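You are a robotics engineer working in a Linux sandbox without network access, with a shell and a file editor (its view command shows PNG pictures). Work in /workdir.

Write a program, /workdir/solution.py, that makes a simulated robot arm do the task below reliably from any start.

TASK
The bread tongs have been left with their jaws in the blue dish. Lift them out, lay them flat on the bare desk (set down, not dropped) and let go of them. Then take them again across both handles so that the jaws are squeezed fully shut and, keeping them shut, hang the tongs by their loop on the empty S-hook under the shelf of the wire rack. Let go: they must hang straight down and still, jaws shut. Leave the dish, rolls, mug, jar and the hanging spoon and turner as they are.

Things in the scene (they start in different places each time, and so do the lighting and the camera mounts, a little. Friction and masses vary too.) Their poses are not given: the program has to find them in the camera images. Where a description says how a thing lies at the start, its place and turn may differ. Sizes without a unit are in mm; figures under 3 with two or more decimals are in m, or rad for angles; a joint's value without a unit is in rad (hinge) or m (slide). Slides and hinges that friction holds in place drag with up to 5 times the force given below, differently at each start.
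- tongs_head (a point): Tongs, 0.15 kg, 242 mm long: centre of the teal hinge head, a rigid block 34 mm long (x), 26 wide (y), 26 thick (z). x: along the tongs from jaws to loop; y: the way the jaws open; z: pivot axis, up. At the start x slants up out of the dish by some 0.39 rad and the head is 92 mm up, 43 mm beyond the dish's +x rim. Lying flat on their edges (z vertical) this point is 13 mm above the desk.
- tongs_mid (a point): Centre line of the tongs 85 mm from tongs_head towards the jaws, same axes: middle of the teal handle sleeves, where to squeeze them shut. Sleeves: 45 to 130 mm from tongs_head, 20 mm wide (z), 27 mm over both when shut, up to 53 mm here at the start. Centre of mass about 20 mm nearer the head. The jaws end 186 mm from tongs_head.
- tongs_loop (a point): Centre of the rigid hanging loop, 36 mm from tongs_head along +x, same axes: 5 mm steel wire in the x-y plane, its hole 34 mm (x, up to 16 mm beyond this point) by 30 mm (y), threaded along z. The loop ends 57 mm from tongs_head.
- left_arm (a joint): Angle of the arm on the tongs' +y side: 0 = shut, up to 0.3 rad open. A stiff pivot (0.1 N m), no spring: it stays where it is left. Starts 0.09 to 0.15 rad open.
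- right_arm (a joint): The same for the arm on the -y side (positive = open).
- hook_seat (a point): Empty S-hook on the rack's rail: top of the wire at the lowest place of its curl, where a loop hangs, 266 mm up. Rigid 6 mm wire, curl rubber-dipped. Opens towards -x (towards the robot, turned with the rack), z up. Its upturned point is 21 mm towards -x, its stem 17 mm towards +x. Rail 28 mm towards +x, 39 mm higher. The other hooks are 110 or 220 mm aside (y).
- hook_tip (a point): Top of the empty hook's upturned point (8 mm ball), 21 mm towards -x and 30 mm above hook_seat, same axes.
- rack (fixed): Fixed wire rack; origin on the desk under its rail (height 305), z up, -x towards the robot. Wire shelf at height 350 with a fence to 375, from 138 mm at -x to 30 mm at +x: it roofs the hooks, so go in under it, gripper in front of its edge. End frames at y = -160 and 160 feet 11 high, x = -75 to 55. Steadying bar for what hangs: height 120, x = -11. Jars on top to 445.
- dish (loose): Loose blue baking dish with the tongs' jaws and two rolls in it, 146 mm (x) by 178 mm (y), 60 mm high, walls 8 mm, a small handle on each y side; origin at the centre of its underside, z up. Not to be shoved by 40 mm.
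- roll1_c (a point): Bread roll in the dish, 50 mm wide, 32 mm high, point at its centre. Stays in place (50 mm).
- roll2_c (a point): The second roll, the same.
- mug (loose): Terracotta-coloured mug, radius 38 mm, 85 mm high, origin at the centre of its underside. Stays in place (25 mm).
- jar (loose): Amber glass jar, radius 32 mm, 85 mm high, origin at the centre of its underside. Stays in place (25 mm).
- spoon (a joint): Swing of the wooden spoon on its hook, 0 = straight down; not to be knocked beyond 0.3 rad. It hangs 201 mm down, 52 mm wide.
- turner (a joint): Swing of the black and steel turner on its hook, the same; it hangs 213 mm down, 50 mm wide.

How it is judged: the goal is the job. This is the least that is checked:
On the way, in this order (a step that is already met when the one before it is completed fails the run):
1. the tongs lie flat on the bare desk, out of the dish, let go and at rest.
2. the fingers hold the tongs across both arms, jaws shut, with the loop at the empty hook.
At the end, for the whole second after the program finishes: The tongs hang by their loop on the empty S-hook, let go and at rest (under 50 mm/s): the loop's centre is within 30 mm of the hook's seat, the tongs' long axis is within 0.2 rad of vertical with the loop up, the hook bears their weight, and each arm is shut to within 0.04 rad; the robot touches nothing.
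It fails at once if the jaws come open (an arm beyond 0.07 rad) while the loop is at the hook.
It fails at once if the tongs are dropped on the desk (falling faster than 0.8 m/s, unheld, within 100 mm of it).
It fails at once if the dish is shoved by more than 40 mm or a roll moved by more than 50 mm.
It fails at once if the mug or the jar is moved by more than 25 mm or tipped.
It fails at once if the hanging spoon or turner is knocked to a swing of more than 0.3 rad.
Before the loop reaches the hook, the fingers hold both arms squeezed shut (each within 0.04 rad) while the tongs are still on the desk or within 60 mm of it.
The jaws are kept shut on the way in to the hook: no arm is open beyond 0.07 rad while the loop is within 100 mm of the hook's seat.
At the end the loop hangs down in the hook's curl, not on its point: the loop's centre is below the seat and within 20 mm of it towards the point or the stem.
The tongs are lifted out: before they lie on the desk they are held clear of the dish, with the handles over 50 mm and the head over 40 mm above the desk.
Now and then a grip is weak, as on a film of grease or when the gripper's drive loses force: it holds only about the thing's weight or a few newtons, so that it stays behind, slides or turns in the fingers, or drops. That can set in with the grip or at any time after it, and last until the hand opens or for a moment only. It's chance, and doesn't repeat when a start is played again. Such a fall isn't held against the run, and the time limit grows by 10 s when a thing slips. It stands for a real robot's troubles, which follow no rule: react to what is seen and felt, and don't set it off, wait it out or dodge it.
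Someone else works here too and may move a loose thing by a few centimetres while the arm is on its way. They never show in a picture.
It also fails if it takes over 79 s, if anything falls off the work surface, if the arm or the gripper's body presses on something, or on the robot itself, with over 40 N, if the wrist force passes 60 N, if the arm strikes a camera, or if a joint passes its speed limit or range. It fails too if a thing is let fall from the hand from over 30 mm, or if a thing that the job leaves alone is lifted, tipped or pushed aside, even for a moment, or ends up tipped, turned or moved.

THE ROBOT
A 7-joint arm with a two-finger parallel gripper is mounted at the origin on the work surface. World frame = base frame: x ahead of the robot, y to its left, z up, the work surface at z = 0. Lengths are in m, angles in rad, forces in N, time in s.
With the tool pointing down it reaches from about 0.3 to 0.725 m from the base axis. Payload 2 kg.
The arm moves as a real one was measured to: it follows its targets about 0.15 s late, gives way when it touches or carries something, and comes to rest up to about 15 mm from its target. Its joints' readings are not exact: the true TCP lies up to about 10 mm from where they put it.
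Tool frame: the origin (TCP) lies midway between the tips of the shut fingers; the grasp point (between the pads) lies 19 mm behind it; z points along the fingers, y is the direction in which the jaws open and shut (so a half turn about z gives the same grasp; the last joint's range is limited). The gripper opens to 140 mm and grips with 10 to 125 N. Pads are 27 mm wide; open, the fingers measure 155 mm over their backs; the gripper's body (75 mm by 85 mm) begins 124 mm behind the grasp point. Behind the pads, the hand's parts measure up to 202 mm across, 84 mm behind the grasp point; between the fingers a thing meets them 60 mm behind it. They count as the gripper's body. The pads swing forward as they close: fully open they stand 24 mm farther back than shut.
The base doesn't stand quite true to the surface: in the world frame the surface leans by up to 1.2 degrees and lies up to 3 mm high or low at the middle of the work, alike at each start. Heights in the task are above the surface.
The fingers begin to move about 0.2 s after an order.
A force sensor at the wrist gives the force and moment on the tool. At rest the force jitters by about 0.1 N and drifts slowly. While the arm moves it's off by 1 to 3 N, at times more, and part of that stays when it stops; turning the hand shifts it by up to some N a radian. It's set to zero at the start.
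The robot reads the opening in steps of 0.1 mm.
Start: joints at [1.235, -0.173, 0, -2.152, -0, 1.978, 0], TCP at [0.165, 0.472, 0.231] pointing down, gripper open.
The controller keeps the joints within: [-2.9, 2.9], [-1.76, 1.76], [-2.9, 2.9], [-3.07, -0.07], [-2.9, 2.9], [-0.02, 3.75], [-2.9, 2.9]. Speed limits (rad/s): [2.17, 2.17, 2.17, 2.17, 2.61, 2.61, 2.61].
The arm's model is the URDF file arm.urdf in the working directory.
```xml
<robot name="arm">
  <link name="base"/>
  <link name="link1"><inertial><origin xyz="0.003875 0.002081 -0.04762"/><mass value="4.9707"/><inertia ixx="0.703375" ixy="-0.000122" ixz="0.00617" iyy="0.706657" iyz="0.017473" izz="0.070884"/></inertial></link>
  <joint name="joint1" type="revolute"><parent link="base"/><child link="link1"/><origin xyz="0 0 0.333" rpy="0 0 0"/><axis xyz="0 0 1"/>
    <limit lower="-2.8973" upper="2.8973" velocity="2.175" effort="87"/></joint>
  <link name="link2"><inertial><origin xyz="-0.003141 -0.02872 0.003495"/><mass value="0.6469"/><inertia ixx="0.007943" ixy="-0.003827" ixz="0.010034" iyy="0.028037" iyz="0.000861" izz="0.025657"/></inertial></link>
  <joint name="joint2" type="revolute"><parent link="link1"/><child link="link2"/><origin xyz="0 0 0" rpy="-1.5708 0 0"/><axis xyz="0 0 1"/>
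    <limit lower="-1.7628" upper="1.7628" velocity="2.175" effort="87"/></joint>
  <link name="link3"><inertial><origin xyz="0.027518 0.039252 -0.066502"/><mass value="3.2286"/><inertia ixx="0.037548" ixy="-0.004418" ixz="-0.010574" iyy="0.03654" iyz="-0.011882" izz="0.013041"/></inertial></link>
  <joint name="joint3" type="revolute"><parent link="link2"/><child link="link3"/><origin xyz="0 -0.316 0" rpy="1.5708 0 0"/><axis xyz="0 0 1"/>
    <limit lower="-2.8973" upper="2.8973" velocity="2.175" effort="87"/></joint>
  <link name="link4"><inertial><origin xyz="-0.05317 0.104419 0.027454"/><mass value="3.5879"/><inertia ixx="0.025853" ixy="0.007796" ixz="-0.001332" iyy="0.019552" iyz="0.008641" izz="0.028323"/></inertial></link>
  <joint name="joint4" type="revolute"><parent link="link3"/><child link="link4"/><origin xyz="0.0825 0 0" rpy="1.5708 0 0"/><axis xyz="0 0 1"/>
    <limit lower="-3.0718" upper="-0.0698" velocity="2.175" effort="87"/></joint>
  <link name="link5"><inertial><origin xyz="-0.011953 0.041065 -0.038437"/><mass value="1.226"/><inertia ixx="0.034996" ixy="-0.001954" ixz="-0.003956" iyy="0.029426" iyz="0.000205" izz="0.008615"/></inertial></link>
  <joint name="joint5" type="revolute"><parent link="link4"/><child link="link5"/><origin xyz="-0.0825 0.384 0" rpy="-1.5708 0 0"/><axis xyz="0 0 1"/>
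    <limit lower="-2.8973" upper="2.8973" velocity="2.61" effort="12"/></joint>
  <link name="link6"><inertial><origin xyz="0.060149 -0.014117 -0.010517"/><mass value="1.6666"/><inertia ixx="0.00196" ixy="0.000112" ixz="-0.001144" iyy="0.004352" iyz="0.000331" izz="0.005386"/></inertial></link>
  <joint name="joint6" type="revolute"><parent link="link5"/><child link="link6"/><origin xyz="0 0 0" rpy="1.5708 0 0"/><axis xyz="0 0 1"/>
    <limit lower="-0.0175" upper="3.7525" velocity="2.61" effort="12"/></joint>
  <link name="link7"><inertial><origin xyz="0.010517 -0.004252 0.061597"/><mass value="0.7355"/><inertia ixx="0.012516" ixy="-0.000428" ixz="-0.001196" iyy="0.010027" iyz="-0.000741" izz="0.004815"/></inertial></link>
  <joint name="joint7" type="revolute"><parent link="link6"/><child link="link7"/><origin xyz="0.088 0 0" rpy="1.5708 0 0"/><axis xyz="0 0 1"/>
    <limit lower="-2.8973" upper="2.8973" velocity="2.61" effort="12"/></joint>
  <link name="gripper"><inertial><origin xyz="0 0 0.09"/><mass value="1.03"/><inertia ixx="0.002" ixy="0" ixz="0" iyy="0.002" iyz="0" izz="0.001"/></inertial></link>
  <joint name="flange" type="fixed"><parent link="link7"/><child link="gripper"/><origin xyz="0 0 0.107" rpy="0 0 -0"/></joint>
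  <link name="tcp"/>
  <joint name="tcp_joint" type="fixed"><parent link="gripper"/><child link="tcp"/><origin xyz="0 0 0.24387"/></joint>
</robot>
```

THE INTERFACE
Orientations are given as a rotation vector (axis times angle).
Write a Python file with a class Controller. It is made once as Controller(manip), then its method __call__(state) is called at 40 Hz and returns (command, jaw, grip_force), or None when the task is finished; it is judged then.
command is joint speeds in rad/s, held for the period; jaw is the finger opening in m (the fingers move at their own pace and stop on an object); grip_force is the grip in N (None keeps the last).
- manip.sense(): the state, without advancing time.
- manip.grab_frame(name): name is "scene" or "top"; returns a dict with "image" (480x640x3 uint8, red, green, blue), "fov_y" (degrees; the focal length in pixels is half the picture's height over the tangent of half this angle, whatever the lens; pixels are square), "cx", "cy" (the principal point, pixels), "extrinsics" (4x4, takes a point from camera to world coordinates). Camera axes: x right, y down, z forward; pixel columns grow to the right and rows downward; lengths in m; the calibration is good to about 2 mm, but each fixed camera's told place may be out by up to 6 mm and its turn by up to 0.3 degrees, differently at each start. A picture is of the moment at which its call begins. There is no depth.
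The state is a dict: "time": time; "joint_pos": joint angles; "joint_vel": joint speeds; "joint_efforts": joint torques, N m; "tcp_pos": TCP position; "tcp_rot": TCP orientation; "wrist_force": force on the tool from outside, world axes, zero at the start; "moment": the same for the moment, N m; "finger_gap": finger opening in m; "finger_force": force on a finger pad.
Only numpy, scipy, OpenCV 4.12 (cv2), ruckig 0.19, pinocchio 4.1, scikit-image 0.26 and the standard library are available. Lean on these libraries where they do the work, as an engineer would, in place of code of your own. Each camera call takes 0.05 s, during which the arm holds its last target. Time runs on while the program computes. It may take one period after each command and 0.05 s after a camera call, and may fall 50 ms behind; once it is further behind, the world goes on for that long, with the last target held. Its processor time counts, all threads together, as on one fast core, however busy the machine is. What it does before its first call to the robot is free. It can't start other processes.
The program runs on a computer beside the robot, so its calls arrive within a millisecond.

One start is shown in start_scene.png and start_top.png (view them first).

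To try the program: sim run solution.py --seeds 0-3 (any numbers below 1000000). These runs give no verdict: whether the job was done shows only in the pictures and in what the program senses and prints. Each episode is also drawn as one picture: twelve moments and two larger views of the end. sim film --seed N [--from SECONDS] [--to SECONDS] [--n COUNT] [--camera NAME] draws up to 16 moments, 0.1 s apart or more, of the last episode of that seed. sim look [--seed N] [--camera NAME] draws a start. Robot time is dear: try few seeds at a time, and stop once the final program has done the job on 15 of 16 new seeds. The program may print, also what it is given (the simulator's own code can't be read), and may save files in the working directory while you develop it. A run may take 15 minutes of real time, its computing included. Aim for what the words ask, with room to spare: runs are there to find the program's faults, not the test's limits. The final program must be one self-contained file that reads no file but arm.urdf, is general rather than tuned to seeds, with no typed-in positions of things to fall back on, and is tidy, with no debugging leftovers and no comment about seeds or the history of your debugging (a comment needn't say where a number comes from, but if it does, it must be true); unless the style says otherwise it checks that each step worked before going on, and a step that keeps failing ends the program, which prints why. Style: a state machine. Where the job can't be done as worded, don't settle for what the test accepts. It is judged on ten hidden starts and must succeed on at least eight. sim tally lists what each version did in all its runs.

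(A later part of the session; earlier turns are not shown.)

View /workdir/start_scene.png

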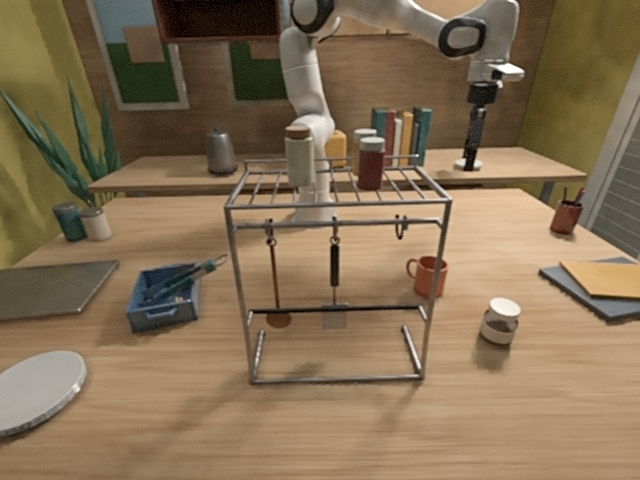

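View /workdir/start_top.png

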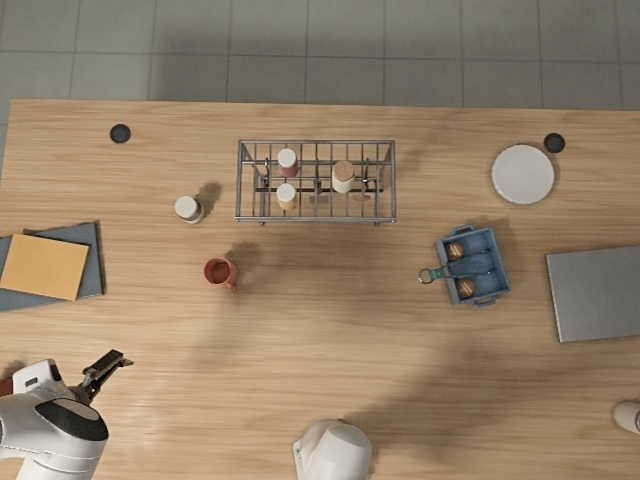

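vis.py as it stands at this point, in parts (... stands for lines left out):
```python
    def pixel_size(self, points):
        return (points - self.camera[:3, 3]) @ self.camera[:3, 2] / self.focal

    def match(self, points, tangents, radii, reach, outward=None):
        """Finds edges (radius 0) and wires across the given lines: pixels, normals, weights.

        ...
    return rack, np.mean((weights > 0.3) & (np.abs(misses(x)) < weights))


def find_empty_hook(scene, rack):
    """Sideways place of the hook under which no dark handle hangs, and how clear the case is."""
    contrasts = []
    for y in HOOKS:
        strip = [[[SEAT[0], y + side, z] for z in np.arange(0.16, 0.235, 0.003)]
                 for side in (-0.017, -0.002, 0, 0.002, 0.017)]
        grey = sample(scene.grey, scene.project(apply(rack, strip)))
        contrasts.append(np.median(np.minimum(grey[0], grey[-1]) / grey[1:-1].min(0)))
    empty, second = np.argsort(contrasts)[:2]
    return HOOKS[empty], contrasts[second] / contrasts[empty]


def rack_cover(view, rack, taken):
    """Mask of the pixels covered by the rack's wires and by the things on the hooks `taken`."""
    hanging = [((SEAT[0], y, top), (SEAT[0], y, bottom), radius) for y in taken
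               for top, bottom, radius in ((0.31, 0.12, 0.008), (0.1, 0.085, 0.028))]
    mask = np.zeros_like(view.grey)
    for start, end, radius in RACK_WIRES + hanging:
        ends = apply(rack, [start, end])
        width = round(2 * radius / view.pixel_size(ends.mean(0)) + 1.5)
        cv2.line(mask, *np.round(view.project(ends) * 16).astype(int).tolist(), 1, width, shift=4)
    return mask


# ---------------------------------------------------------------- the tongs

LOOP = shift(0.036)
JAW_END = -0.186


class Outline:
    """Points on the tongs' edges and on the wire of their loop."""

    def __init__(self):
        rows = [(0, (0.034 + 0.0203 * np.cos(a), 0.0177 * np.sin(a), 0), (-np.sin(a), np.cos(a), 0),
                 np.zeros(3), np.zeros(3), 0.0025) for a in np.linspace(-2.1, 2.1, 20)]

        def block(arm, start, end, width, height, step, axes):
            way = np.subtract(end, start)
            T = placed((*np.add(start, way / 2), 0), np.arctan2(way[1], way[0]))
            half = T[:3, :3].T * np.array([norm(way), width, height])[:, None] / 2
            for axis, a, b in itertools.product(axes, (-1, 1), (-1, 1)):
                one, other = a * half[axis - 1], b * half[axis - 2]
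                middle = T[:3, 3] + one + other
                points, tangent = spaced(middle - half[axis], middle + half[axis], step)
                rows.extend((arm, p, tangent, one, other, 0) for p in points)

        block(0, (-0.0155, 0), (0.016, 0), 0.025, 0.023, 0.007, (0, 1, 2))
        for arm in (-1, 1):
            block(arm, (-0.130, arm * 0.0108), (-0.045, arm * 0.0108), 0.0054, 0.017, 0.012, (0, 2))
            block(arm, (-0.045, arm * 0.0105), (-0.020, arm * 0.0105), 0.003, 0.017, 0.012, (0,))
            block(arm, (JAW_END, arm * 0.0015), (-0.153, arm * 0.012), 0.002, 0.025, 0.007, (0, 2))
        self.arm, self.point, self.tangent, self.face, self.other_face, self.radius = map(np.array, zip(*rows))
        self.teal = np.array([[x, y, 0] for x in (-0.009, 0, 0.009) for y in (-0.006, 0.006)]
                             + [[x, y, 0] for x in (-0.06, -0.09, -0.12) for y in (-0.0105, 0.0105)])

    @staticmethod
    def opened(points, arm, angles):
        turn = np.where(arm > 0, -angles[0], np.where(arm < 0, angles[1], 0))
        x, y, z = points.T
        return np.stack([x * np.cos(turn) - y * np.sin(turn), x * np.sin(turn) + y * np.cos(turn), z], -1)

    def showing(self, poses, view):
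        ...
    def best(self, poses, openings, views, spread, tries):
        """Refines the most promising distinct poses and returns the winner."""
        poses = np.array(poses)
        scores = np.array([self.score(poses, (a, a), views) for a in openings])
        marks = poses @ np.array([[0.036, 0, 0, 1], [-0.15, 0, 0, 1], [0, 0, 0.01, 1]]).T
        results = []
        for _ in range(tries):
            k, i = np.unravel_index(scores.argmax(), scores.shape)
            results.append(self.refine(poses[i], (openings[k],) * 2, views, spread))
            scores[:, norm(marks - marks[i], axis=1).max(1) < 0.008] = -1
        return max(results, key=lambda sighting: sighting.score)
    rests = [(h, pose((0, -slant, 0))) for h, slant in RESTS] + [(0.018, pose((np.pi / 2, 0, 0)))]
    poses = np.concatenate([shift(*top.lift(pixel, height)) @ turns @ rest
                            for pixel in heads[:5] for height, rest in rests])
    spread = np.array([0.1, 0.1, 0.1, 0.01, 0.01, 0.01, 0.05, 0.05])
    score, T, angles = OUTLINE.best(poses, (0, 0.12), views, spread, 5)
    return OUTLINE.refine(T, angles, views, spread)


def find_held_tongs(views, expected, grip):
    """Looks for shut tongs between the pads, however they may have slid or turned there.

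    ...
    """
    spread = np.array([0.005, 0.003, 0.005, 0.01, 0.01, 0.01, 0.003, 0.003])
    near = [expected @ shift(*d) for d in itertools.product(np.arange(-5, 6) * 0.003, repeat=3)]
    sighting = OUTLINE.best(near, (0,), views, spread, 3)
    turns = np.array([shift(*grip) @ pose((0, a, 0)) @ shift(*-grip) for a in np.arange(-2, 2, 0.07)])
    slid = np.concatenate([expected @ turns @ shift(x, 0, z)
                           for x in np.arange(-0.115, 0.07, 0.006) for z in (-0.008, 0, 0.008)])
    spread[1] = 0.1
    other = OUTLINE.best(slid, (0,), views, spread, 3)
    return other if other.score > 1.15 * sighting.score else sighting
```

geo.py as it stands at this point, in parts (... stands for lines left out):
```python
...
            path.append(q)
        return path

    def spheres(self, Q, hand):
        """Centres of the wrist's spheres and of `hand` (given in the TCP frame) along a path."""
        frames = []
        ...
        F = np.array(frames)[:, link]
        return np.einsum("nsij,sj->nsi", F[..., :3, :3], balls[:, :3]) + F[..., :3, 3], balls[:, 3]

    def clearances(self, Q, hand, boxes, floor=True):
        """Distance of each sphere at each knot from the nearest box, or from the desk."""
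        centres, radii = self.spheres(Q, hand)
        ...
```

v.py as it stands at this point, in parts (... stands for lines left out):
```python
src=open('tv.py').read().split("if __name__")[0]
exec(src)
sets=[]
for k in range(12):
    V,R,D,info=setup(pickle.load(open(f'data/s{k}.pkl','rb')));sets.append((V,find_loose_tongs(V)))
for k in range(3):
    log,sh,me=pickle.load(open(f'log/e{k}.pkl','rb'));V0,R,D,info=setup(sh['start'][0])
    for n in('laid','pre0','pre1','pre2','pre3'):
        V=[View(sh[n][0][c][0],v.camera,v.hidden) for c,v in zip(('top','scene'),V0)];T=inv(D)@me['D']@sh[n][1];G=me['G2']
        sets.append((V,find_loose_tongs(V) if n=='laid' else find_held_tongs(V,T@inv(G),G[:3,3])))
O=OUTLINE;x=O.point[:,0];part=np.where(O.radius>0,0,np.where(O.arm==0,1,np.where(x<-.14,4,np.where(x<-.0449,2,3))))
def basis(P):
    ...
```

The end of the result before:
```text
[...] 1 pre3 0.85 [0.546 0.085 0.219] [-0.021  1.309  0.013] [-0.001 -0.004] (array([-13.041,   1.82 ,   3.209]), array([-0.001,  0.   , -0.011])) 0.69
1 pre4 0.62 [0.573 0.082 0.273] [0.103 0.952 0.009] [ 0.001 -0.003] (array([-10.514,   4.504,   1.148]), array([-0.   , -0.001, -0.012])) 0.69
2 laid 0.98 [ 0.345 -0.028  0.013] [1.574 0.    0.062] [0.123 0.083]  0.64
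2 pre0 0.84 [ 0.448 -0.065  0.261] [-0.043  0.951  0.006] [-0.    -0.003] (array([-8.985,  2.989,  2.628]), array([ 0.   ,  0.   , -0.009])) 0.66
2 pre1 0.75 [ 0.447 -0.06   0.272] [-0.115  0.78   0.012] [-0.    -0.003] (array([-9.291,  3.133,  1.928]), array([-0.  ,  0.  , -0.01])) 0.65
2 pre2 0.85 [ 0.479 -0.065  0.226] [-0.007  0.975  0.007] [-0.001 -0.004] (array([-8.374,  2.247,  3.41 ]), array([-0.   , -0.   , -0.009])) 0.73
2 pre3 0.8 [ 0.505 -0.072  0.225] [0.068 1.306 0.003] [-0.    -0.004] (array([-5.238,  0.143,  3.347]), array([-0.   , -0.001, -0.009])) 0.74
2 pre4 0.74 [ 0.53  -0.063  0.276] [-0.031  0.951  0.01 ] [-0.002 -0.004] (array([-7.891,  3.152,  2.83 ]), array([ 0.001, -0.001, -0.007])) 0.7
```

```bash
cd /workdir; cat > head.py <<'E'
"""Lifts the tongs out of the dish, lays them down, takes them again and hangs them up, shut.

The rack is fitted in both cameras; that gives the desk's plane and makes the cameras agree.
All further work is in the desk frame: z is the height above the desk, x and y are as the robot's.
The job is run by the state machine in Controller.
"""
E
python - <<'E'
s=open('vis.py').read()
a=s.index("def find_empty_hook");b=s.index("def rack_cover")
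s=s[:a]+'''def find_empty_hook(scene, rack):
    """Sideways place of the hook with no handle or blade under it, and its lead over the next."""
    colour = np.log(scene.rgb + 10)

    def contrast(y, aside, heights):
        strip = [[[SEAT[0], y + side, z] for z in heights] for side in (-aside, aside, -0.002, 0, 0.002)]
        values = sample(colour, scene.project(apply(rack, strip)))
        return np.median(norm(values[:2, None] - values[2:], axis=-1).min(0).max(0))

    contrasts = [contrast(y, 0.017, np.arange(0.16, 0.235, 0.003))
                 + contrast(y, 0.036, np.arange(0.072, 0.096, 0.003)) for y in HOOKS]
    empty, second = np.argsort(contrasts)[:2]
    return HOOKS[empty], contrasts[second] - contrasts[empty]


'''+s[b:]
a=s.index("def rack_cover");b=s.index("# ---------------------------------------------------------------- the tongs")
s=s[:a]+'''def rack_cover(view, rack, taken):
    """Mask of the pixels covered by the rack's wires and by the things on the hooks `taken`."""
    hanging = [((SEAT[0], y, top), (SEAT[0], y, bottom), radius) for y in taken
               for top, bottom, radius in ((0.31, 0.12, 0.008), (0.1, 0.085, 0.028))]
    return view.cover([(*apply(rack, [start, end]), radius) for start, end, radius in RACK_WIRES + hanging])


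# ---------------------------------------------------------------- things on the desk

class DeskMap:
    """Where things stand on the desk: whatever has not the colour of its wood."""

    STEP = 0.004
    XS, YS = np.arange(0.14, 0.76, STEP), np.arange(-0.6, 0.6, STEP)

    def __init__(self, rack):
        self.rack = rack
        self.taken = np.zeros((len(self.XS), len(self.YS)), bool)
        self.blue = self.taken.copy()
        self.boxes = []

    def update(self, top, ignored):
        """Takes in a new top picture, but for what lies behind the rods `ignored`."""
        def plans(mask):
            return [top.plan(mask.astype(np.float32), self.XS, self.YS, h) > 0.5 for h in (0.005, 0.055)]

        red, green, blue = top.chroma
        warmth, redness = red - blue, red - green
        wood = [np.median(top.plan(c, self.XS, self.YS, 0)) for c in (warmth, redness)]
        odd = (warmth < 0.55 * wood[0]) | (redness > wood[1] + 0.07)
        known = ~np.logical_or(*plans(top.cover(ignored)))
        self.taken[known] = np.logical_and(*plans(odd))[known]
        self.blue[known] = plans(warmth < -0.03)[1][known]
        solid = cv2.morphologyEx(self.taken.astype(np.uint8), cv2.MORPH_CLOSE, np.ones((3, 3)))
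        solid = cv2.morphologyEx(solid, cv2.MORPH_OPEN, np.ones((7, 7)))
        self.boxes = []
        for contour in cv2.findContours(solid, cv2.RETR_EXTERNAL, cv2.CHAIN_APPROX_NONE)[0]:
            cells = contour[:, 0, ::-1]
            points = cells * self.STEP + [self.XS[0], self.YS[0]]
            centre, size, turn = cv2.minAreaRect(points.astype(np.float32))
            x, y, _ = apply(inv(self.rack), [*centre, 0])
            if x > -0.08 and abs(y) < 0.19:
                continue
            half = np.array(size) / 2 + self.STEP
            height = 0.06 if self.blue[tuple(cells.T)].mean() > 0.3 else 0.085
            self.boxes.append(box(placed((*centre, 0), np.radians(turn)), (*-half, -0.1), (*half, height)))


'''+s[b:]
s=s.replace('''    def match(self''','''    def cover(self, rods):
        """Mask of the pixels covered by rods, each given as (start, end, radius)."""
        mask = np.zeros_like(self.grey)
        for start, end, radius in rods:
            width = round(2 * radius / self.pixel_size((start + end) / 2) + 1.5)
            ends = np.round(self.project(np.array([start, end])) * 16).astype(int).tolist()
            cv2.line(mask, *ends, 1, width, shift=4)
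        return mask

    def match(self''')
s=s.replace("spread = np.array([0.1, 0.1, 0.1, 0.01, 0.01, 0.01, 0.05, 0.05])","spread = np.array([0.01, 0.1, 0.1, 0.01, 0.01, 0.01, 0.03, 0.03])")
s=s.replace('''def find_held_tongs''','''def find_moved_tongs(views, last):
    """Looks for tongs that may have been pushed some way over the desk since the sighting `last`."""
    spread = np.array([0.003, 0.003, 0.03, 0.005, 0.005, 0.001, 0.003, 0.003])
    middle, offsets = apply(last.pose, [-0.065, 0, 0]), np.arange(-0.06, 0.061, 0.005)
    turns = np.array([shift(*middle) @ pose((0, 0, a)) @ shift(*-middle) @ last.pose
                      for a in np.arange(-3, 4) * 0.08])
    pushed = np.concatenate([shift(x, y) @ turns for x in offsets for y in offsets])
    unmoved = OUTLINE.refine(last.pose, last.angles, views, spread, (2, 2))
    other = OUTLINE.best(pushed, [last.angles], views, spread, 2)
    return other if other.score > 1.15 * unmoved.score else unmoved


def find_hanging_tongs(views, seat):
    """Looks for shut tongs that hang from the hook."""
    poses = [seat @ pose((roll, pitch, 0)) @ placed((x, 0, -0.016), twist, np.pi / 2) @ inv(LOOP)
             for roll in (-0.06, -0.03, 0, 0.03, 0.06) for pitch in (-0.04, 0, 0.04, 0.08)
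             for x in (-0.004, 0, 0.004) for twist in (-0.3, 0, 0.3)]
    return OUTLINE.best(poses, [SHUT], views, np.array([0.1, 0.03, 0.03] + [0.003] * 3 + [0.02] * 2), 2)


def find_held_tongs''')
s=s.replace("scores = np.array([self.score(poses, (a, a), views) for a in openings])","scores = np.array([self.score(poses, angles, views) for angles in openings])").replace("(openings[k],) * 2","openings[k]")
s=s.replace("(0, 0.12), views","[SHUT, (0.12, 0.12)], views").replace("(0,), views","[SHUT], views").replace("JAW_END = -0.186","JAW_END = -0.186\nSHUT = (0.0, 0.0)")
s=s.replace("    sighting = OUTLINE.best(near, [SHUT], views, spread, 3)\n","    sighting = OUTLINE.best(near, [SHUT], views, spread, 3)\n")
open('vis.py','w').write(s)
s=open('geo.py').read()
s=s.replace('''    def spheres(self''','''    def rods(self, q):
        """The arm as a few thick rods (start, end, radius)."""
        tcp = self.tcp(q)
        points = [self.base[:3, 3]] + [apply(self.base, self.data.oMi[j].translation) for j in (2, 3, 4, 5, 7)]
        points += [apply(tcp, [0, 0, -0.24]), tcp[:3, 3]]
        return list(zip(points, points[1:], (0.15, 0.1, 0.1, 0.11, 0.11, 0.1, 0.09)))

    def spheres(self''')
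s=s.replace("def clearances(self, Q, hand, boxes, floor=True):","def clearances(self, Q, hand, boxes, floor=True):")
open('geo.py','w').write(s)
E
cat > ctl.py <<'E'


# ---------------------------------------------------------------- the job

HAND_DOWN = pose((0, np.pi, 0))
GRIP_FORCE = 70.0
GRIP_ALONG = -0.076           # on the sleeves, near the centre of mass
GRIP_TILT = 0.18              # the hand leans over the loop, so that it ends up above level
SHUT_GAP = (0.0195, 0.0255)   # the opening read when the pads squeeze the shut handles
SEEN = 0.6                    # least score of a trusted sighting from both cameras
MAX_VISITS = 6

# The loop's centre from the hook's seat (x, z), and the tongs' lean from the vertical.
WAITING = (-0.130, 0.032, 0.61)
BEFORE_POINT = (-0.046, 0.039, 0.61)
OVER_POINT = [(-0.014, 0.015, 0.61), (-0.004, -0.003, 0.38), (0.0, -0.009, 0.04)]
PAST_SEAT = (0.0, -0.025, 0.04)


class GiveUp(Exception):
    """The job cannot go on."""


class GripLost(Exception):
    """The tongs have left the fingers."""


def grip_pose(along=GRIP_ALONG, tilt=GRIP_TILT):
    """The TCP in the frame of the tongs."""
    return shift(along, 0, -0.006) @ pose((0, tilt, 0)) @ HAND_DOWN


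def slant_of(T):
    return np.arcsin(T[2, 0])


def lies_flat(T):
    return abs(T[2, 3] - 0.013) < 0.008 and abs(T[2, 2]) > 0.98


class Controller:
    """Each state is a generator that yields once per period and returns the next state."""

    def __init__(self, manip):
        self.manip = manip
        self.arm = Arm()
        self.state = manip.sense()
        self.reference = np.array(self.state["joint_pos"], float)
        self.servo = Servo(self.arm, self.reference)
        self.jaw, self.force = 0.08, GRIP_FORCE
        self.sighting = None    # the loose tongs, as last seen
        self.grip = None        # the TCP in the tongs' frame while they are held
        self.fit_to_hang = False
        self.set_down = False   # the tongs have been laid on the desk and let go
        self.laid_flat = False  # and were then seen to lie flat
        self.machine = self.run()

    def __call__(self, state):
        self.state = state
        try:
            next(self.machine)
        except StopIteration:
            return None
        return self.servo.command(self.reference, state["joint_pos"]), self.jaw, self.force

    def run(self):
        step, visits = self.survey, collections.Counter()
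        try:
            while step:
                visits[step] += 1
                if visits[step] > MAX_VISITS:
                    raise GiveUp(f"the step '{step.__name__}' keeps failing")
                self.say(step.__name__)
                try:
                    step = yield from step()
                except GripLost:
                    step = self.recover
            self.say("done: the tongs hang on the hook")
        except GiveUp as reason:
            self.say(f"stopped: {reason}")

    def say(self, text):
        print(f"{self.state['time']:5.1f} s  {text}")

    # ------------------------------------------------------------ states

    def survey(self):
        """Finds the rack, the desk's plane and the empty hook."""
        yield
        views = [View(self.manip.grab_frame(name)) for name in ("top", "scene")]
        rack, seen = fit_rack(views)
        hook, lead = find_empty_hook(views[1], rack)
        if seen < 0.55 or lead < 0.1:
            self.say("the rack or its empty hook is not clear in the pictures")
            return self.survey
        desk = rack @ pose((0, 0, -heading(rack)))
        self.arm.base = inv(desk @ shift(*inv(desk)[:2, 3]))
        self.rack = self.arm.base @ rack
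        self.seat = self.rack @ shift(*SEAT) @ shift(y=hook)
        self.cameras = [(self.arm.base @ view.camera, rack_cover(view, rack, set(HOOKS) - {hook}))
                        for view in views]
        self.map = DeskMap(self.rack)
        self.fixtures = [box(self.rack, (-0.142, -0.165, 0.346), (0.034, 0.165, 0.445)),
                         box(np.eye(4), (-0.1, -0.08, 0), (0.07, 0.08, 0.41))]
        self.under_shelf = box(self.rack, (-0.045, -0.165, 0.05), (0.06, 0.165, 0.35))
        return self.locate

    def locate(self):
        """Finds the loose tongs and the things round them."""
        yield
        views = self.look()
        sighting = find_loose_tongs(views)
        if sighting.score < SEEN:
            self.say("the tongs are not in sight")
            yield from self.step_aside(self.tcp()[:3, 3], 1.1)
            return self.locate
        self.sighting = sighting
        self.update_map(views, sighting.pose)
        self.laid_flat |= self.set_down and lies_flat(sighting.pose)
        return self.approach

    def approach(self):
        """Brings the open hand over the handles and checks that they are still there."""
        self.plan_grasp()
        yield from self.travel(self.hover)
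        yield from self.wait(0.2)
        views = self.look()
        last, now = self.sighting, find_moved_tongs(views, self.sighting)
        marks = [[0, 0, 0], [-0.13, 0, 0]]
        if now.score > 0.3 and norm(apply(now.pose, marks) - apply(last.pose, marks), axis=1).max() < 0.008:
            return self.grasp
        self.say("the tongs are no longer where they were")
        if now.score > SEEN + 0.1:
            self.sighting = now
            self.update_map(views, now.pose)
            return self.approach
        yield from self.step_aside(last.pose[:3, 3])
        return self.locate

    def grasp(self):
        """Goes down round the handles and squeezes them shut."""
        goal = self.grasp_pose
        yield from self.move([goal @ shift(z=-0.025), goal], 0.1, self.pushed(9))
        yield from self.wait(0.2)
        if norm(self.tcp()[:3, 3] - goal[:3, 3]) < 0.008:
            self.force = GRIP_FORCE
            yield from self.set_jaw(0)
            if self.squeezed():
                self.grip = self.planned_grip
                return self.lift
            self.say(f"the handles are not squeezed shut (opening {self.state['finger_gap']:.4f} m)")
            yield from self.set_jaw(0.08)
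        else:
            self.say("the fingers met something on the way down")
        yield from self.move([goal @ shift(z=-0.07)], 0.2)
        yield from self.step_aside(goal[:3, 3])
        return self.locate

    def lift(self):
        """Lifts the tongs clear and checks that they came along."""
        height = 0.07 if lies_flat(self.sighting.pose) else 0.085
        yield from self.move([shift(z=height) @ self.goal()], 0.2)
        yield from self.wait(0.15)
        slipped = self.check_grip(self.look())
        return self.carry if self.laid_flat and self.fit_to_hang and not slipped else self.lay_down

    def lay_down(self):
        """Sets the tongs down on a bare part of the desk and lets go."""
        lowest = apply(self.tongs(), [[JAW_END, 0, 0], [0.057, 0, 0]])[:, 2].min()
        if lowest < 0.08 and self.tcp()[2, 3] < 0.25 and self.reference[5] < 3:
            yield from self.move([shift(z=0.09 - lowest) @ self.goal()], 0.2)
        above, way_down = self.plan_lay_down()
        yield from self.travel(above)
        if self.check_grip(self.look()):
            return self.lay_down
        if len(way_down) > 2:
            self.force = 10.0
        yield from self.move(way_down[:-1], 0.12, self.pushed(15))
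        if not (yield from self.move(way_down[-1:], 0.025, self.pushed(3.5))):
            self.say("the desk was not felt")
            return self.lay_down
        self.grip, self.set_down = None, True
        yield from self.set_jaw(0.06)
        yield from self.move([shift(z=0.05) @ self.goal()], 0.25)
        yield from self.step_aside(self.tcp()[:3, 3])
        return self.locate

    def carry(self):
        """Takes the tongs to the front of the shelf, in the posture that reaches under it."""
        self.hook_path = self.plan_posture()
        yield from self.travel(self.hook_path[0])
        return self.aim

    def aim(self):
        """Measures where the loop is, in sight of both cameras."""
        yield from self.wait(0.35)
        if self.check_grip(self.look(), exact=True) or not self.squeezed():
            return self.lay_down
        return self.thread

    def thread(self):
        """Passes the loop over the hook's point, brings the tongs upright and seats the loop."""
        poses, marks = self.hook_poses(self.tcp() @ inv(self.grip) @ LOOP)
        Q, miss, _ = self.arm.solve(poses, resampled(self.hook_path, len(poses)),
                                    inv(self.grip) @ LOOP, self.reference, twist=0.15)
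        if miss > 0.002:
            raise GiveUp("the hook is out of reach")
        start, (before, upright) = self.reference, marks
        knocked = yield from self.follow(Q[:before], 0.13, self.pushed(7))
        if not knocked:
            yield from self.wait(0.2)
            knocked = yield from self.follow(Q[before:upright], 0.05, self.pushed(7))
        if not knocked:
            yield from self.wait(0.2)
            if (yield from self.follow(Q[upright:], 0.015, self.pushed(2.5, upwards=True))):
                return self.release
        if self.hangs(self.look()):
            return self.release
        self.say("the loop knocked against something" if knocked else "the hook was not felt")
        nearest = norm(Q - self.reference, axis=1).argmin()
        yield from self.follow([*Q[:nearest][::-1], start], 0.06, self.pushed(15))
        return self.aim

    def release(self):
        """Opens the fingers a little and draws them back from under the shelf."""
        self.grip = None
        yield from self.wait(0.15)
        yield from self.set_jaw(0.06)
        yield from self.withdraw()
        return self.verify

    def verify(self):
        """Watches the tongs until they hang still."""
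        last = None
        for _ in range(12):
            yield from self.wait(0.2)
            sighting = self.hangs(self.look())
            if not sighting:
                break
            jaws = apply(sighting.pose, [JAW_END, 0, 0])
            if last is not None and abs((jaws - last) @ self.rack[:3, 1]) < 0.002:
                yield from self.wait(1.0)
                return None
            last = jaws
        else:
            raise GiveUp("the tongs keep swinging")
        self.say("the tongs do not hang on the hook")
        yield from self.step_aside(self.seat[:3, 3])
        return self.locate

    def recover(self):
        """Clears the view after the tongs have left the fingers."""
        self.say("the tongs slipped out of the fingers")
        self.grip = None
        self.hold_still()
        yield from self.set_jaw(0.06)
        where = self.tcp()[:3, 3]
        if norm(where - self.seat[:3, 3]) < 0.19:
            yield from self.withdraw()
            return self.verify
        yield from self.move([shift(z=np.clip(0.13 - where[2], 0.005, 0.1)) @ self.goal()], 0.25)
        yield from self.step_aside(where)
        return self.locate

    # ------------------------------------------------------------ sensing

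    def tcp(self):
        return self.arm.tcp(self.state["joint_pos"])

    def goal(self):
        return self.arm.tcp(self.reference)

    def tongs(self):
        return self.tcp() @ inv(self.grip)

    def look(self):
        return [View(self.manip.grab_frame(name), *camera) for name, camera in zip(("top", "scene"), self.cameras)]

    def update_map(self, views, tongs):
        rod = (*apply(tongs, [[0.04, 0, 0], [-0.01 if tongs[2, 3] > 0.05 else -0.17, 0, 0]]), 0.02)
        self.map.update(views[0], self.arm.rods(self.state["joint_pos"]) + [rod])

    def squeezed(self):
        return SHUT_GAP[0] < self.state["finger_gap"] < SHUT_GAP[1] and self.state["finger_force"] > 20

    def pushed(self, limit, upwards=False):
        """A guard that trips when the wrist force has changed by `limit` from what it is now."""
        before = self.state["wrist_force"].copy()

        def guard():
            change = self.state["wrist_force"] - before
            return (change[2] if upwards else norm(change)) > limit

        return guard

    def check_grip(self, views, exact=False):
        """Looks at the tongs in the hand; tells whether they have slipped, and notes how they lie."""
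        expected = self.tongs()
        sighting = find_held_tongs(views, expected, apply(self.grip, [0, 0, -0.008]))
        change = inv(expected) @ sighting.pose
        slipped = norm(pin.log3(change[:3, :3])) > 0.1 or norm(change[:3, 3]) > 0.018
        if exact and sighting.score < SEEN:
            self.say("the tongs are not clearly seen in the hand")
            return True
        if slipped:
            self.say("the tongs have slid or turned in the fingers")
            self.fit_to_hang = False
        if slipped or exact:
            self.grip = inv(sighting.pose) @ self.tcp()
        return slipped

    def hangs(self, views):
        """The sighting of the tongs if they hang in the hook's curl, else None."""
        sighting = find_hanging_tongs(views, self.seat)
        loop = inv(self.seat) @ sighting.pose @ LOOP
        in_curl = norm(loop[:3, 3] - [0, 0, -0.016]) < 0.012
        return sighting if sighting.score > 0.4 and in_curl and loop[2, 0] > np.cos(0.2) else None

    # ------------------------------------------------------------ planning

    def obstacles(self):
        return self.fixtures + [self.under_shelf] + self.map.boxes

    def hand(self):
        """Spheres round the gripper and what it holds."""
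        if self.grip is None:
            return hand_spheres(self.jaw)
        tongs = apply(inv(self.grip), [[x, 0, 0] for x in (0.038, 0, -0.04, -0.08, -0.125, -0.17)])
        return np.vstack([hand_spheres(0.027), np.c_[tongs, np.full(len(tongs), 0.018)]])

    def reach(self, T):
        """Joint angles for the TCP pose T with the wrist in its usual posture, or None."""
        bearing = np.arctan2(T[1, 3], T[0, 3])
        turn = wrap(bearing - np.arctan2(T[0, 1], -T[1, 1]))
        options = []
        for q7 in {turn, turn - 2 * np.pi * np.sign(turn) * (abs(turn) > 2.6)}:
            Q, miss, cost = self.arm.solve([T], [[bearing, -0.2, 0, -2.4, 0, 2.2, q7]])
            if miss < 0.002:
                options.append((cost + abs(Q[0] - self.reference).max(), Q[0]))
        return min(options, key=lambda option: option[0])[1] if options else None

    def plan_grasp(self):
        """Chooses a grip across both handles that the arm can reach without touching anything."""
        _, T, angles = self.sighting
        T = T @ pose((0, 0, (angles[1] - angles[0]) / 2))
        T = T if T[2, 2] > 0 else T @ pose((np.pi, 0, 0))
        level = placed(T[:3, 3], np.arctan2(T[1, 0], T[0, 0]), 0 if lies_flat(T) else slant_of(T))
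        if lies_flat(T):
            level[2, 3] = 0.013
        self.jaw = 0.062 + 0.07 * max(angles.sum(), 0)
        hand = self.hand()
        for tilt, along in itertools.product((GRIP_TILT, 0, -0.25, 0.45, -0.5, 0.7, -0.75),
                                             (GRIP_ALONG, -0.095, -0.06, -0.115)):
            grip = shift(z=0.008 * max(abs(tilt) - 0.25, 0)) @ grip_pose(along, tilt)
            Q = [self.reach(level @ grip @ shift(z=back)) for back in (-0.06, 0)]
            if any(q is None for q in Q):
                continue
            near = self.arm.clearances(Q, hand, self.obstacles())[0]
            fingers = len(WRIST) + np.flatnonzero(hand[:, 2] > -0.06)
            if np.delete(near, fingers, axis=1).min() > 0.008:
                self.hover, self.grasp_pose, self.planned_grip = Q[0], level @ grip, grip
                self.fit_to_hang = 0 <= tilt <= GRIP_TILT and along > -0.1 and abs(T[2, 1]) < 0.5
                return
        raise GiveUp("the tongs lie where the hand cannot take them")

    def plan_lay_down(self):
        """Chooses a bare place; returns the joint angles above it and the TCP poses down to it.

        If the tongs have turned too far in the fingers to be levelled by the wrist, their low
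        end is set down first and the hand then swings about it.
        """
        middle = self.grip[:3, 3] * [1, 0, 0]
        lean = np.arctan2(-self.grip[0, 2], -self.grip[2, 2])
        slant = np.clip(lean, -0.6, 0.6) - lean
        end = np.array([JAW_END if slant > 0 else 0.057, 0, 0])
        places = [placed((x, y, 0.013), yaw) @ shift(-GRIP_ALONG) for x in (0.34, 0.37, 0.4)
                  for y in np.arange(-0.2, 0.16, 0.025) for yaw in (np.pi / 2, 1.0, 2.1)]
        line = [[x, 0, 0] for x in np.linspace(JAW_END, 0.057, 7)] + [[-0.03, 0, 0.35], [-0.03, 0, 0.45]]
        rooms = np.array([box_distance(apply(T, line), self.obstacles()) for T in places])
        merits = (np.minimum(rooms[:, :7].min(1), 0.09) + np.minimum(rooms[:, 7:].min(1), 0.14)
                  - [0.05 * norm(T[:3, 3] - self.tongs()[:3, 3]) + 0.02 * abs(T[0, 0]) for T in places])
        for i in np.argsort(-merits)[:10]:
            def hand_at(s):
                at = places[i] @ shift(*end) @ pose((0, -s, 0)) @ shift(*(middle - end))
                return shift(*at[:3, 3]) @ pose((0, 0, heading(at))) @ pose((0, -slant, 0)) @ shift(*-middle) @ self.grip

            swing = [hand_at(s) for s in np.linspace(slant, 0, int(abs(slant) / 0.15) + 2)]
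            above = self.reach(shift(z=0.04) @ swing[0])
            if above is not None and rooms[i].min() > 0.035:
                return above, swing[:-1][:len(swing) if abs(slant) > 0.05 else 0] + [
                    shift(z=0.009) @ swing[-1], shift(z=-0.02) @ swing[-1]]
        raise GiveUp("there is no bare place on the desk for the tongs")

    def hook_poses(self, start=None):
        """Poses of the loop on its way to the seat, and where the way's three legs meet."""
        def loop(x, z, lean):
            return self.seat @ placed((x, 0, z), 0, np.pi / 2 - lean)

        start = loop(*WAITING) if start is None else pose(at=start[:3, 3]) @ pose(at=-loop(*WAITING)[:3, 3]) @ loop(*WAITING)
        corners = [loop(*corner) for corner in (BEFORE_POINT, *OVER_POINT)]
        legs = [through([start, corners[0]]), through(corners, step=0.008, turn=0.06),
                through([corners[-1], loop(*PAST_SEAT)], step=0.006)]
        return sum(legs, []), np.cumsum([len(leg) for leg in legs])[:2]

    def plan_posture(self):
        """Joint path from the waiting place to the seat.

        The hand must come up nearly level, which joint 6 allows only with joint 5 turned far
        over, one way or the other. The tongs may be twisted a little on the hook for that.
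        """
        poses = [self.seat @ placed((WAITING[0], 0, WAITING[1]), 0, np.pi / 2 - WAITING[2])] + self.hook_poses()[0]
        bearing = np.arctan2(self.seat[1, 3], self.seat[0, 3])
        options = []
        for side in (-1, 1):
            guess = [[bearing, -0.3, 0, -2.6, 2.3 * side, 2.3 + np.arccos(T[2, 0]), 0.5 * side] for T in poses]
            Q, miss, cost = self.arm.solve(poses, guess, inv(self.grip) @ LOOP, twist=0.15)
            room = self.arm.clearances(Q, self.hand(), self.fixtures + self.map.boxes)[0].min()
            if miss < 0.002:
                options.append((cost + 2e4 * max(0.012 - room, 0), Q))
        if not options:
            raise GiveUp("the hook is out of reach")
        return min(options, key=lambda option: option[0])[1]

    # ------------------------------------------------------------ moving

    def tick(self):
        yield
        if self.grip is not None and self.state["finger_gap"] < 0.008:
            raise GripLost

    def wait(self, seconds):
        for _ in range(round(seconds / DT)):
            yield from self.tick()

    def hold_still(self):
        self.reference = np.array(self.state["joint_pos"], float)
        self.servo.history.extend([self.reference] * len(self.servo.history))

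    def set_jaw(self, opening):
        """Orders the fingers and waits until they have stopped."""
        self.jaw = opening
        yield from self.wait(0.3)
        for _ in range(16):
            before = self.state["finger_gap"]
            yield from self.wait(0.125)
            if abs(self.state["finger_gap"] - before) < 0.0004:
                break

    def follow(self, path, speed, guard=None):
        """Runs along a joint path at up to `speed` m/s; tells whether the guard stopped it."""
        Q = np.vstack([self.reference, *path])
        points = np.array([self.arm.tcp(q)[:3, 3] for q in Q])
        spans = np.maximum(np.abs(np.diff(Q, axis=0)).max(1) / min(1.4, 18 * speed),
                           norm(np.diff(points, axis=0), axis=1) / speed)
        knots = np.r_[0, np.cumsum(spans + 0.002)]
        curve = CubicSpline(knots, Q)
        limits, timing = ruckig.InputParameter(1), ruckig.Trajectory(1)
        rate = min(1.1 / speed, 5)
        limits.target_position, limits.max_velocity = [knots[-1]], [1]
        limits.max_acceleration, limits.max_jerk = [rate], [6 * rate]
        ruckig.Ruckig(1).calculate(limits, timing)
        for t in np.arange(DT, timing.duration + DT, DT):
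            self.reference = curve(timing.at_time(min(t, timing.duration))[0][0])
            yield from self.tick()
            if guard and guard():
                self.hold_still()
                return True
        return False

    def move(self, corners, speed, guard=None, twist=0.003):
        """Moves the TCP on straight lines through the poses `corners`."""
        poses = through([self.goal(), *corners])
        Q, miss, _ = self.arm.solve(poses, self.arm.track(poses, self.reference), start=self.reference, twist=twist)
        if miss > 0.01:
            raise GiveUp("a move is out of reach")
        return (yield from self.follow(Q, speed, guard))

    def travel(self, q):
        """Moves to the joint angles q, round the obstacles."""
        Q, room = self.arm.route(self.reference, q, self.hand(), self.obstacles())
        if room < -0.005:
            raise GiveUp("there is no free way for the arm")
        if (yield from self.follow(Q, 0.45, self.pushed(20))):
            raise GiveUp("the arm ran into something")

    def step_aside(self, point, angle=0.8):
        """Takes the arm out of the top camera's line to `point`."""
        bearing = np.arctan2(point[1], point[0])
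        bearing += angle if bearing < 0.25 else -angle
        yaw = bearing + np.pi / 2 * (1 if self.reference[4] + self.reference[6] > 0 else -1)
        yield from self.travel(self.reach(placed((0.34 * np.cos(bearing), 0.34 * np.sin(bearing), 0.16), yaw) @ HAND_DOWN))
        yield from self.wait(0.1)

    def withdraw(self):
        """Draws the open hand back from the hook."""
        here = self.goal()
        back = here @ shift(z=-0.04)
        yield from self.move([back, shift(*-0.05 * self.rack[:3, 0] + [0, 0, 0.03]) @ back @ pose((0, 0.3, 0))], 0.12, twist=0.1)
E
cat >> geo.py <<'E'


def resampled(path, count):
    return CubicSpline(np.linspace(0, 1, len(path)), path)(np.linspace(0, 1, count))
E
cat > dev_tail.py <<'E'


import pickle, os
np.set_printoptions(precision=3, suppress=True, linewidth=200)
_Base = Controller
_last = [None]
def _spy(name):
    f = globals()[name]
    def g(views, *a):
        s = f(views, *a); c = _last[0]
        extra = ''
        if name == 'find_held_tongs':
            d = inv(a[0]) @ s.pose; extra = f'{(d @ LOOP - LOOP)[:3, 3] * 1e3} {pin.log3(d[:3, :3])}'
        if name == 'find_hanging_tongs':
            extra = f'{(inv(a[0]) @ s.pose @ LOOP)[:3, 3] * 1e3}'
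        print(f'         {name[5:-6]} {s.score:.2f} {s.pose[:3, 3]} h{heading(s.pose):.2f} s{slant_of(s.pose):.2f} r{s.pose[2, 1]:.2f} {s.angles} {extra}')
        c.shots.append((name, c.state['time'], [v.rgb.astype(np.uint8) for v in views], tuple(s), a if name != 'find_moved_tongs' else tuple(a[0]), c.state['joint_pos'], list(c.map.boxes)))
        return s
    globals()[name] = g
for _n in ('find_loose_tongs', 'find_moved_tongs', 'find_hanging_tongs', 'find_held_tongs'): _spy(_n)
_route = Arm.route
def _r(self, *a):
    Q, room = _route(self, *a)
    if room < .015: print(f'         route room {room:.3f}')
    return Q, room
Arm.route = _r
class Controller(_Base):
    def __init__(s, m):
        _last[0] = s; s.shots = []; s.log = []; s.tag = ''; s.saved = 0; s.low = False
        super().__init__(m)
    def say(s, t):
        s.tag = t; super().say(t + f"   [gap {s.state['finger_gap'] * 1e3:.1f} ff {s.state['finger_force']:.0f}]" + (f" loop {(inv(s.seat) @ s.tongs() @ LOOP)[:3, 3] * 1e3}" if t == 'release' else ''))
    def save(s):
        name = 'log/r%d_%d' % tuple(s.seat[:2, 3] * 1000)
        if not s.saved: print('        ', name)
        mode = 'ab' if s.saved else 'wb'; s.saved += 1
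        with open(name, mode) as f:
            pickle.dump((s.log, s.shots, dict(cameras=[(c, h.astype(np.uint8)) for c, h in s.cameras], seat=s.seat, rack=s.rack, base=s.arm.base) if s.saved == 1 else None), f)
        s.log = []; s.shots = []
    def __call__(s, st):
        out = super().__call__(st)
        low = s.grip is not None and st['finger_force'] < 35 and s.force > 50
        if low != s.low: print(f"         {st['time']:.2f} finger force {st['finger_force']:.1f} gap {st['finger_gap']:.4f}")
        s.low = low
        s.log.append(dict(st, ref=s.reference, past=s.servo.history[0], tag=s.tag, grip=s.grip))
        if hasattr(s, 'seat') and (out is None or s.shots or len(s.log) > 40): s.save()
        return out
E
cat > build.sh <<'E'
cat head.py geo.py servo.py vis.py ctl.py > solution.py; cat solution.py dev_tail.py > dev.py
E
sh build.sh
cat > v.py <<'E'
exec(open('tv.py').read().split("if __name__")[0])
ims=[];A=Arm()
for k in range(12):
    d=pickle.load(open(f'data/s{k}.pkl','rb'));V,R,D,info=setup(d);A.base=inv(D);M=DeskMap(R);t=time.process_time();M.update(V[0],A.rods(d['state']['joint_pos']));print(k,info,time.process_time()-t)
    im=V[0].rgb[:,:,::-1].astype(np.uint8).copy()
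    for F,h in M.boxes:
        cv2.polylines(im,[V[0].project(apply(inv(F),h*[[1,1,1],[1,-1,1],[-1,-1,1],[-1,1,1]])).astype(np.int32)],True,(0,255,0) if h[2]>.085 else (0,0,255))
    ims.append(im[90:420])
sheet(ims,'a',3)
E
OMP_NUM_THREADS=1 python v.py
```

View /workdir/pics/a.png

```text
0 (np.float64(0.8), 0.0, np.float32(1.87)) 0.04305077099999988
1 (np.float64(0.83), 0.11, np.float32(0.72)) 0.03594349500000016
2 (np.float64(0.8), 0.11, np.float32(2.45)) 0.03621959499999994
3 (np.float64(0.78), 0.0, np.float32(2.58)) 0.03531241300000021
4 (np.float64(0.8), 0.0, np.float32(2.17)) 0.03140934100000026
5 (np.float64(0.8), -0.11, np.float32(3.27)) 0.03522990399999992
6 (np.float64(0.78), 0.0, np.float32(1.99)) 0.03393987199999993
7 (np.float64(0.77), 0.11, np.float32(2.12)) 0.03455909499999965
8 (np.float64(0.77), 0.0, np.float32(1.27)) 0.041252005999999675
9 (np.float64(0.78), -0.11, np.float32(2.48)) 0.03958202000000011
10 (np.float64(0.81), 0.0, np.float32(1.49)) 0.038825659000000456
11 (np.float64(0.8), -0.11, np.float32(3.16)) 0.04029895099999958
```

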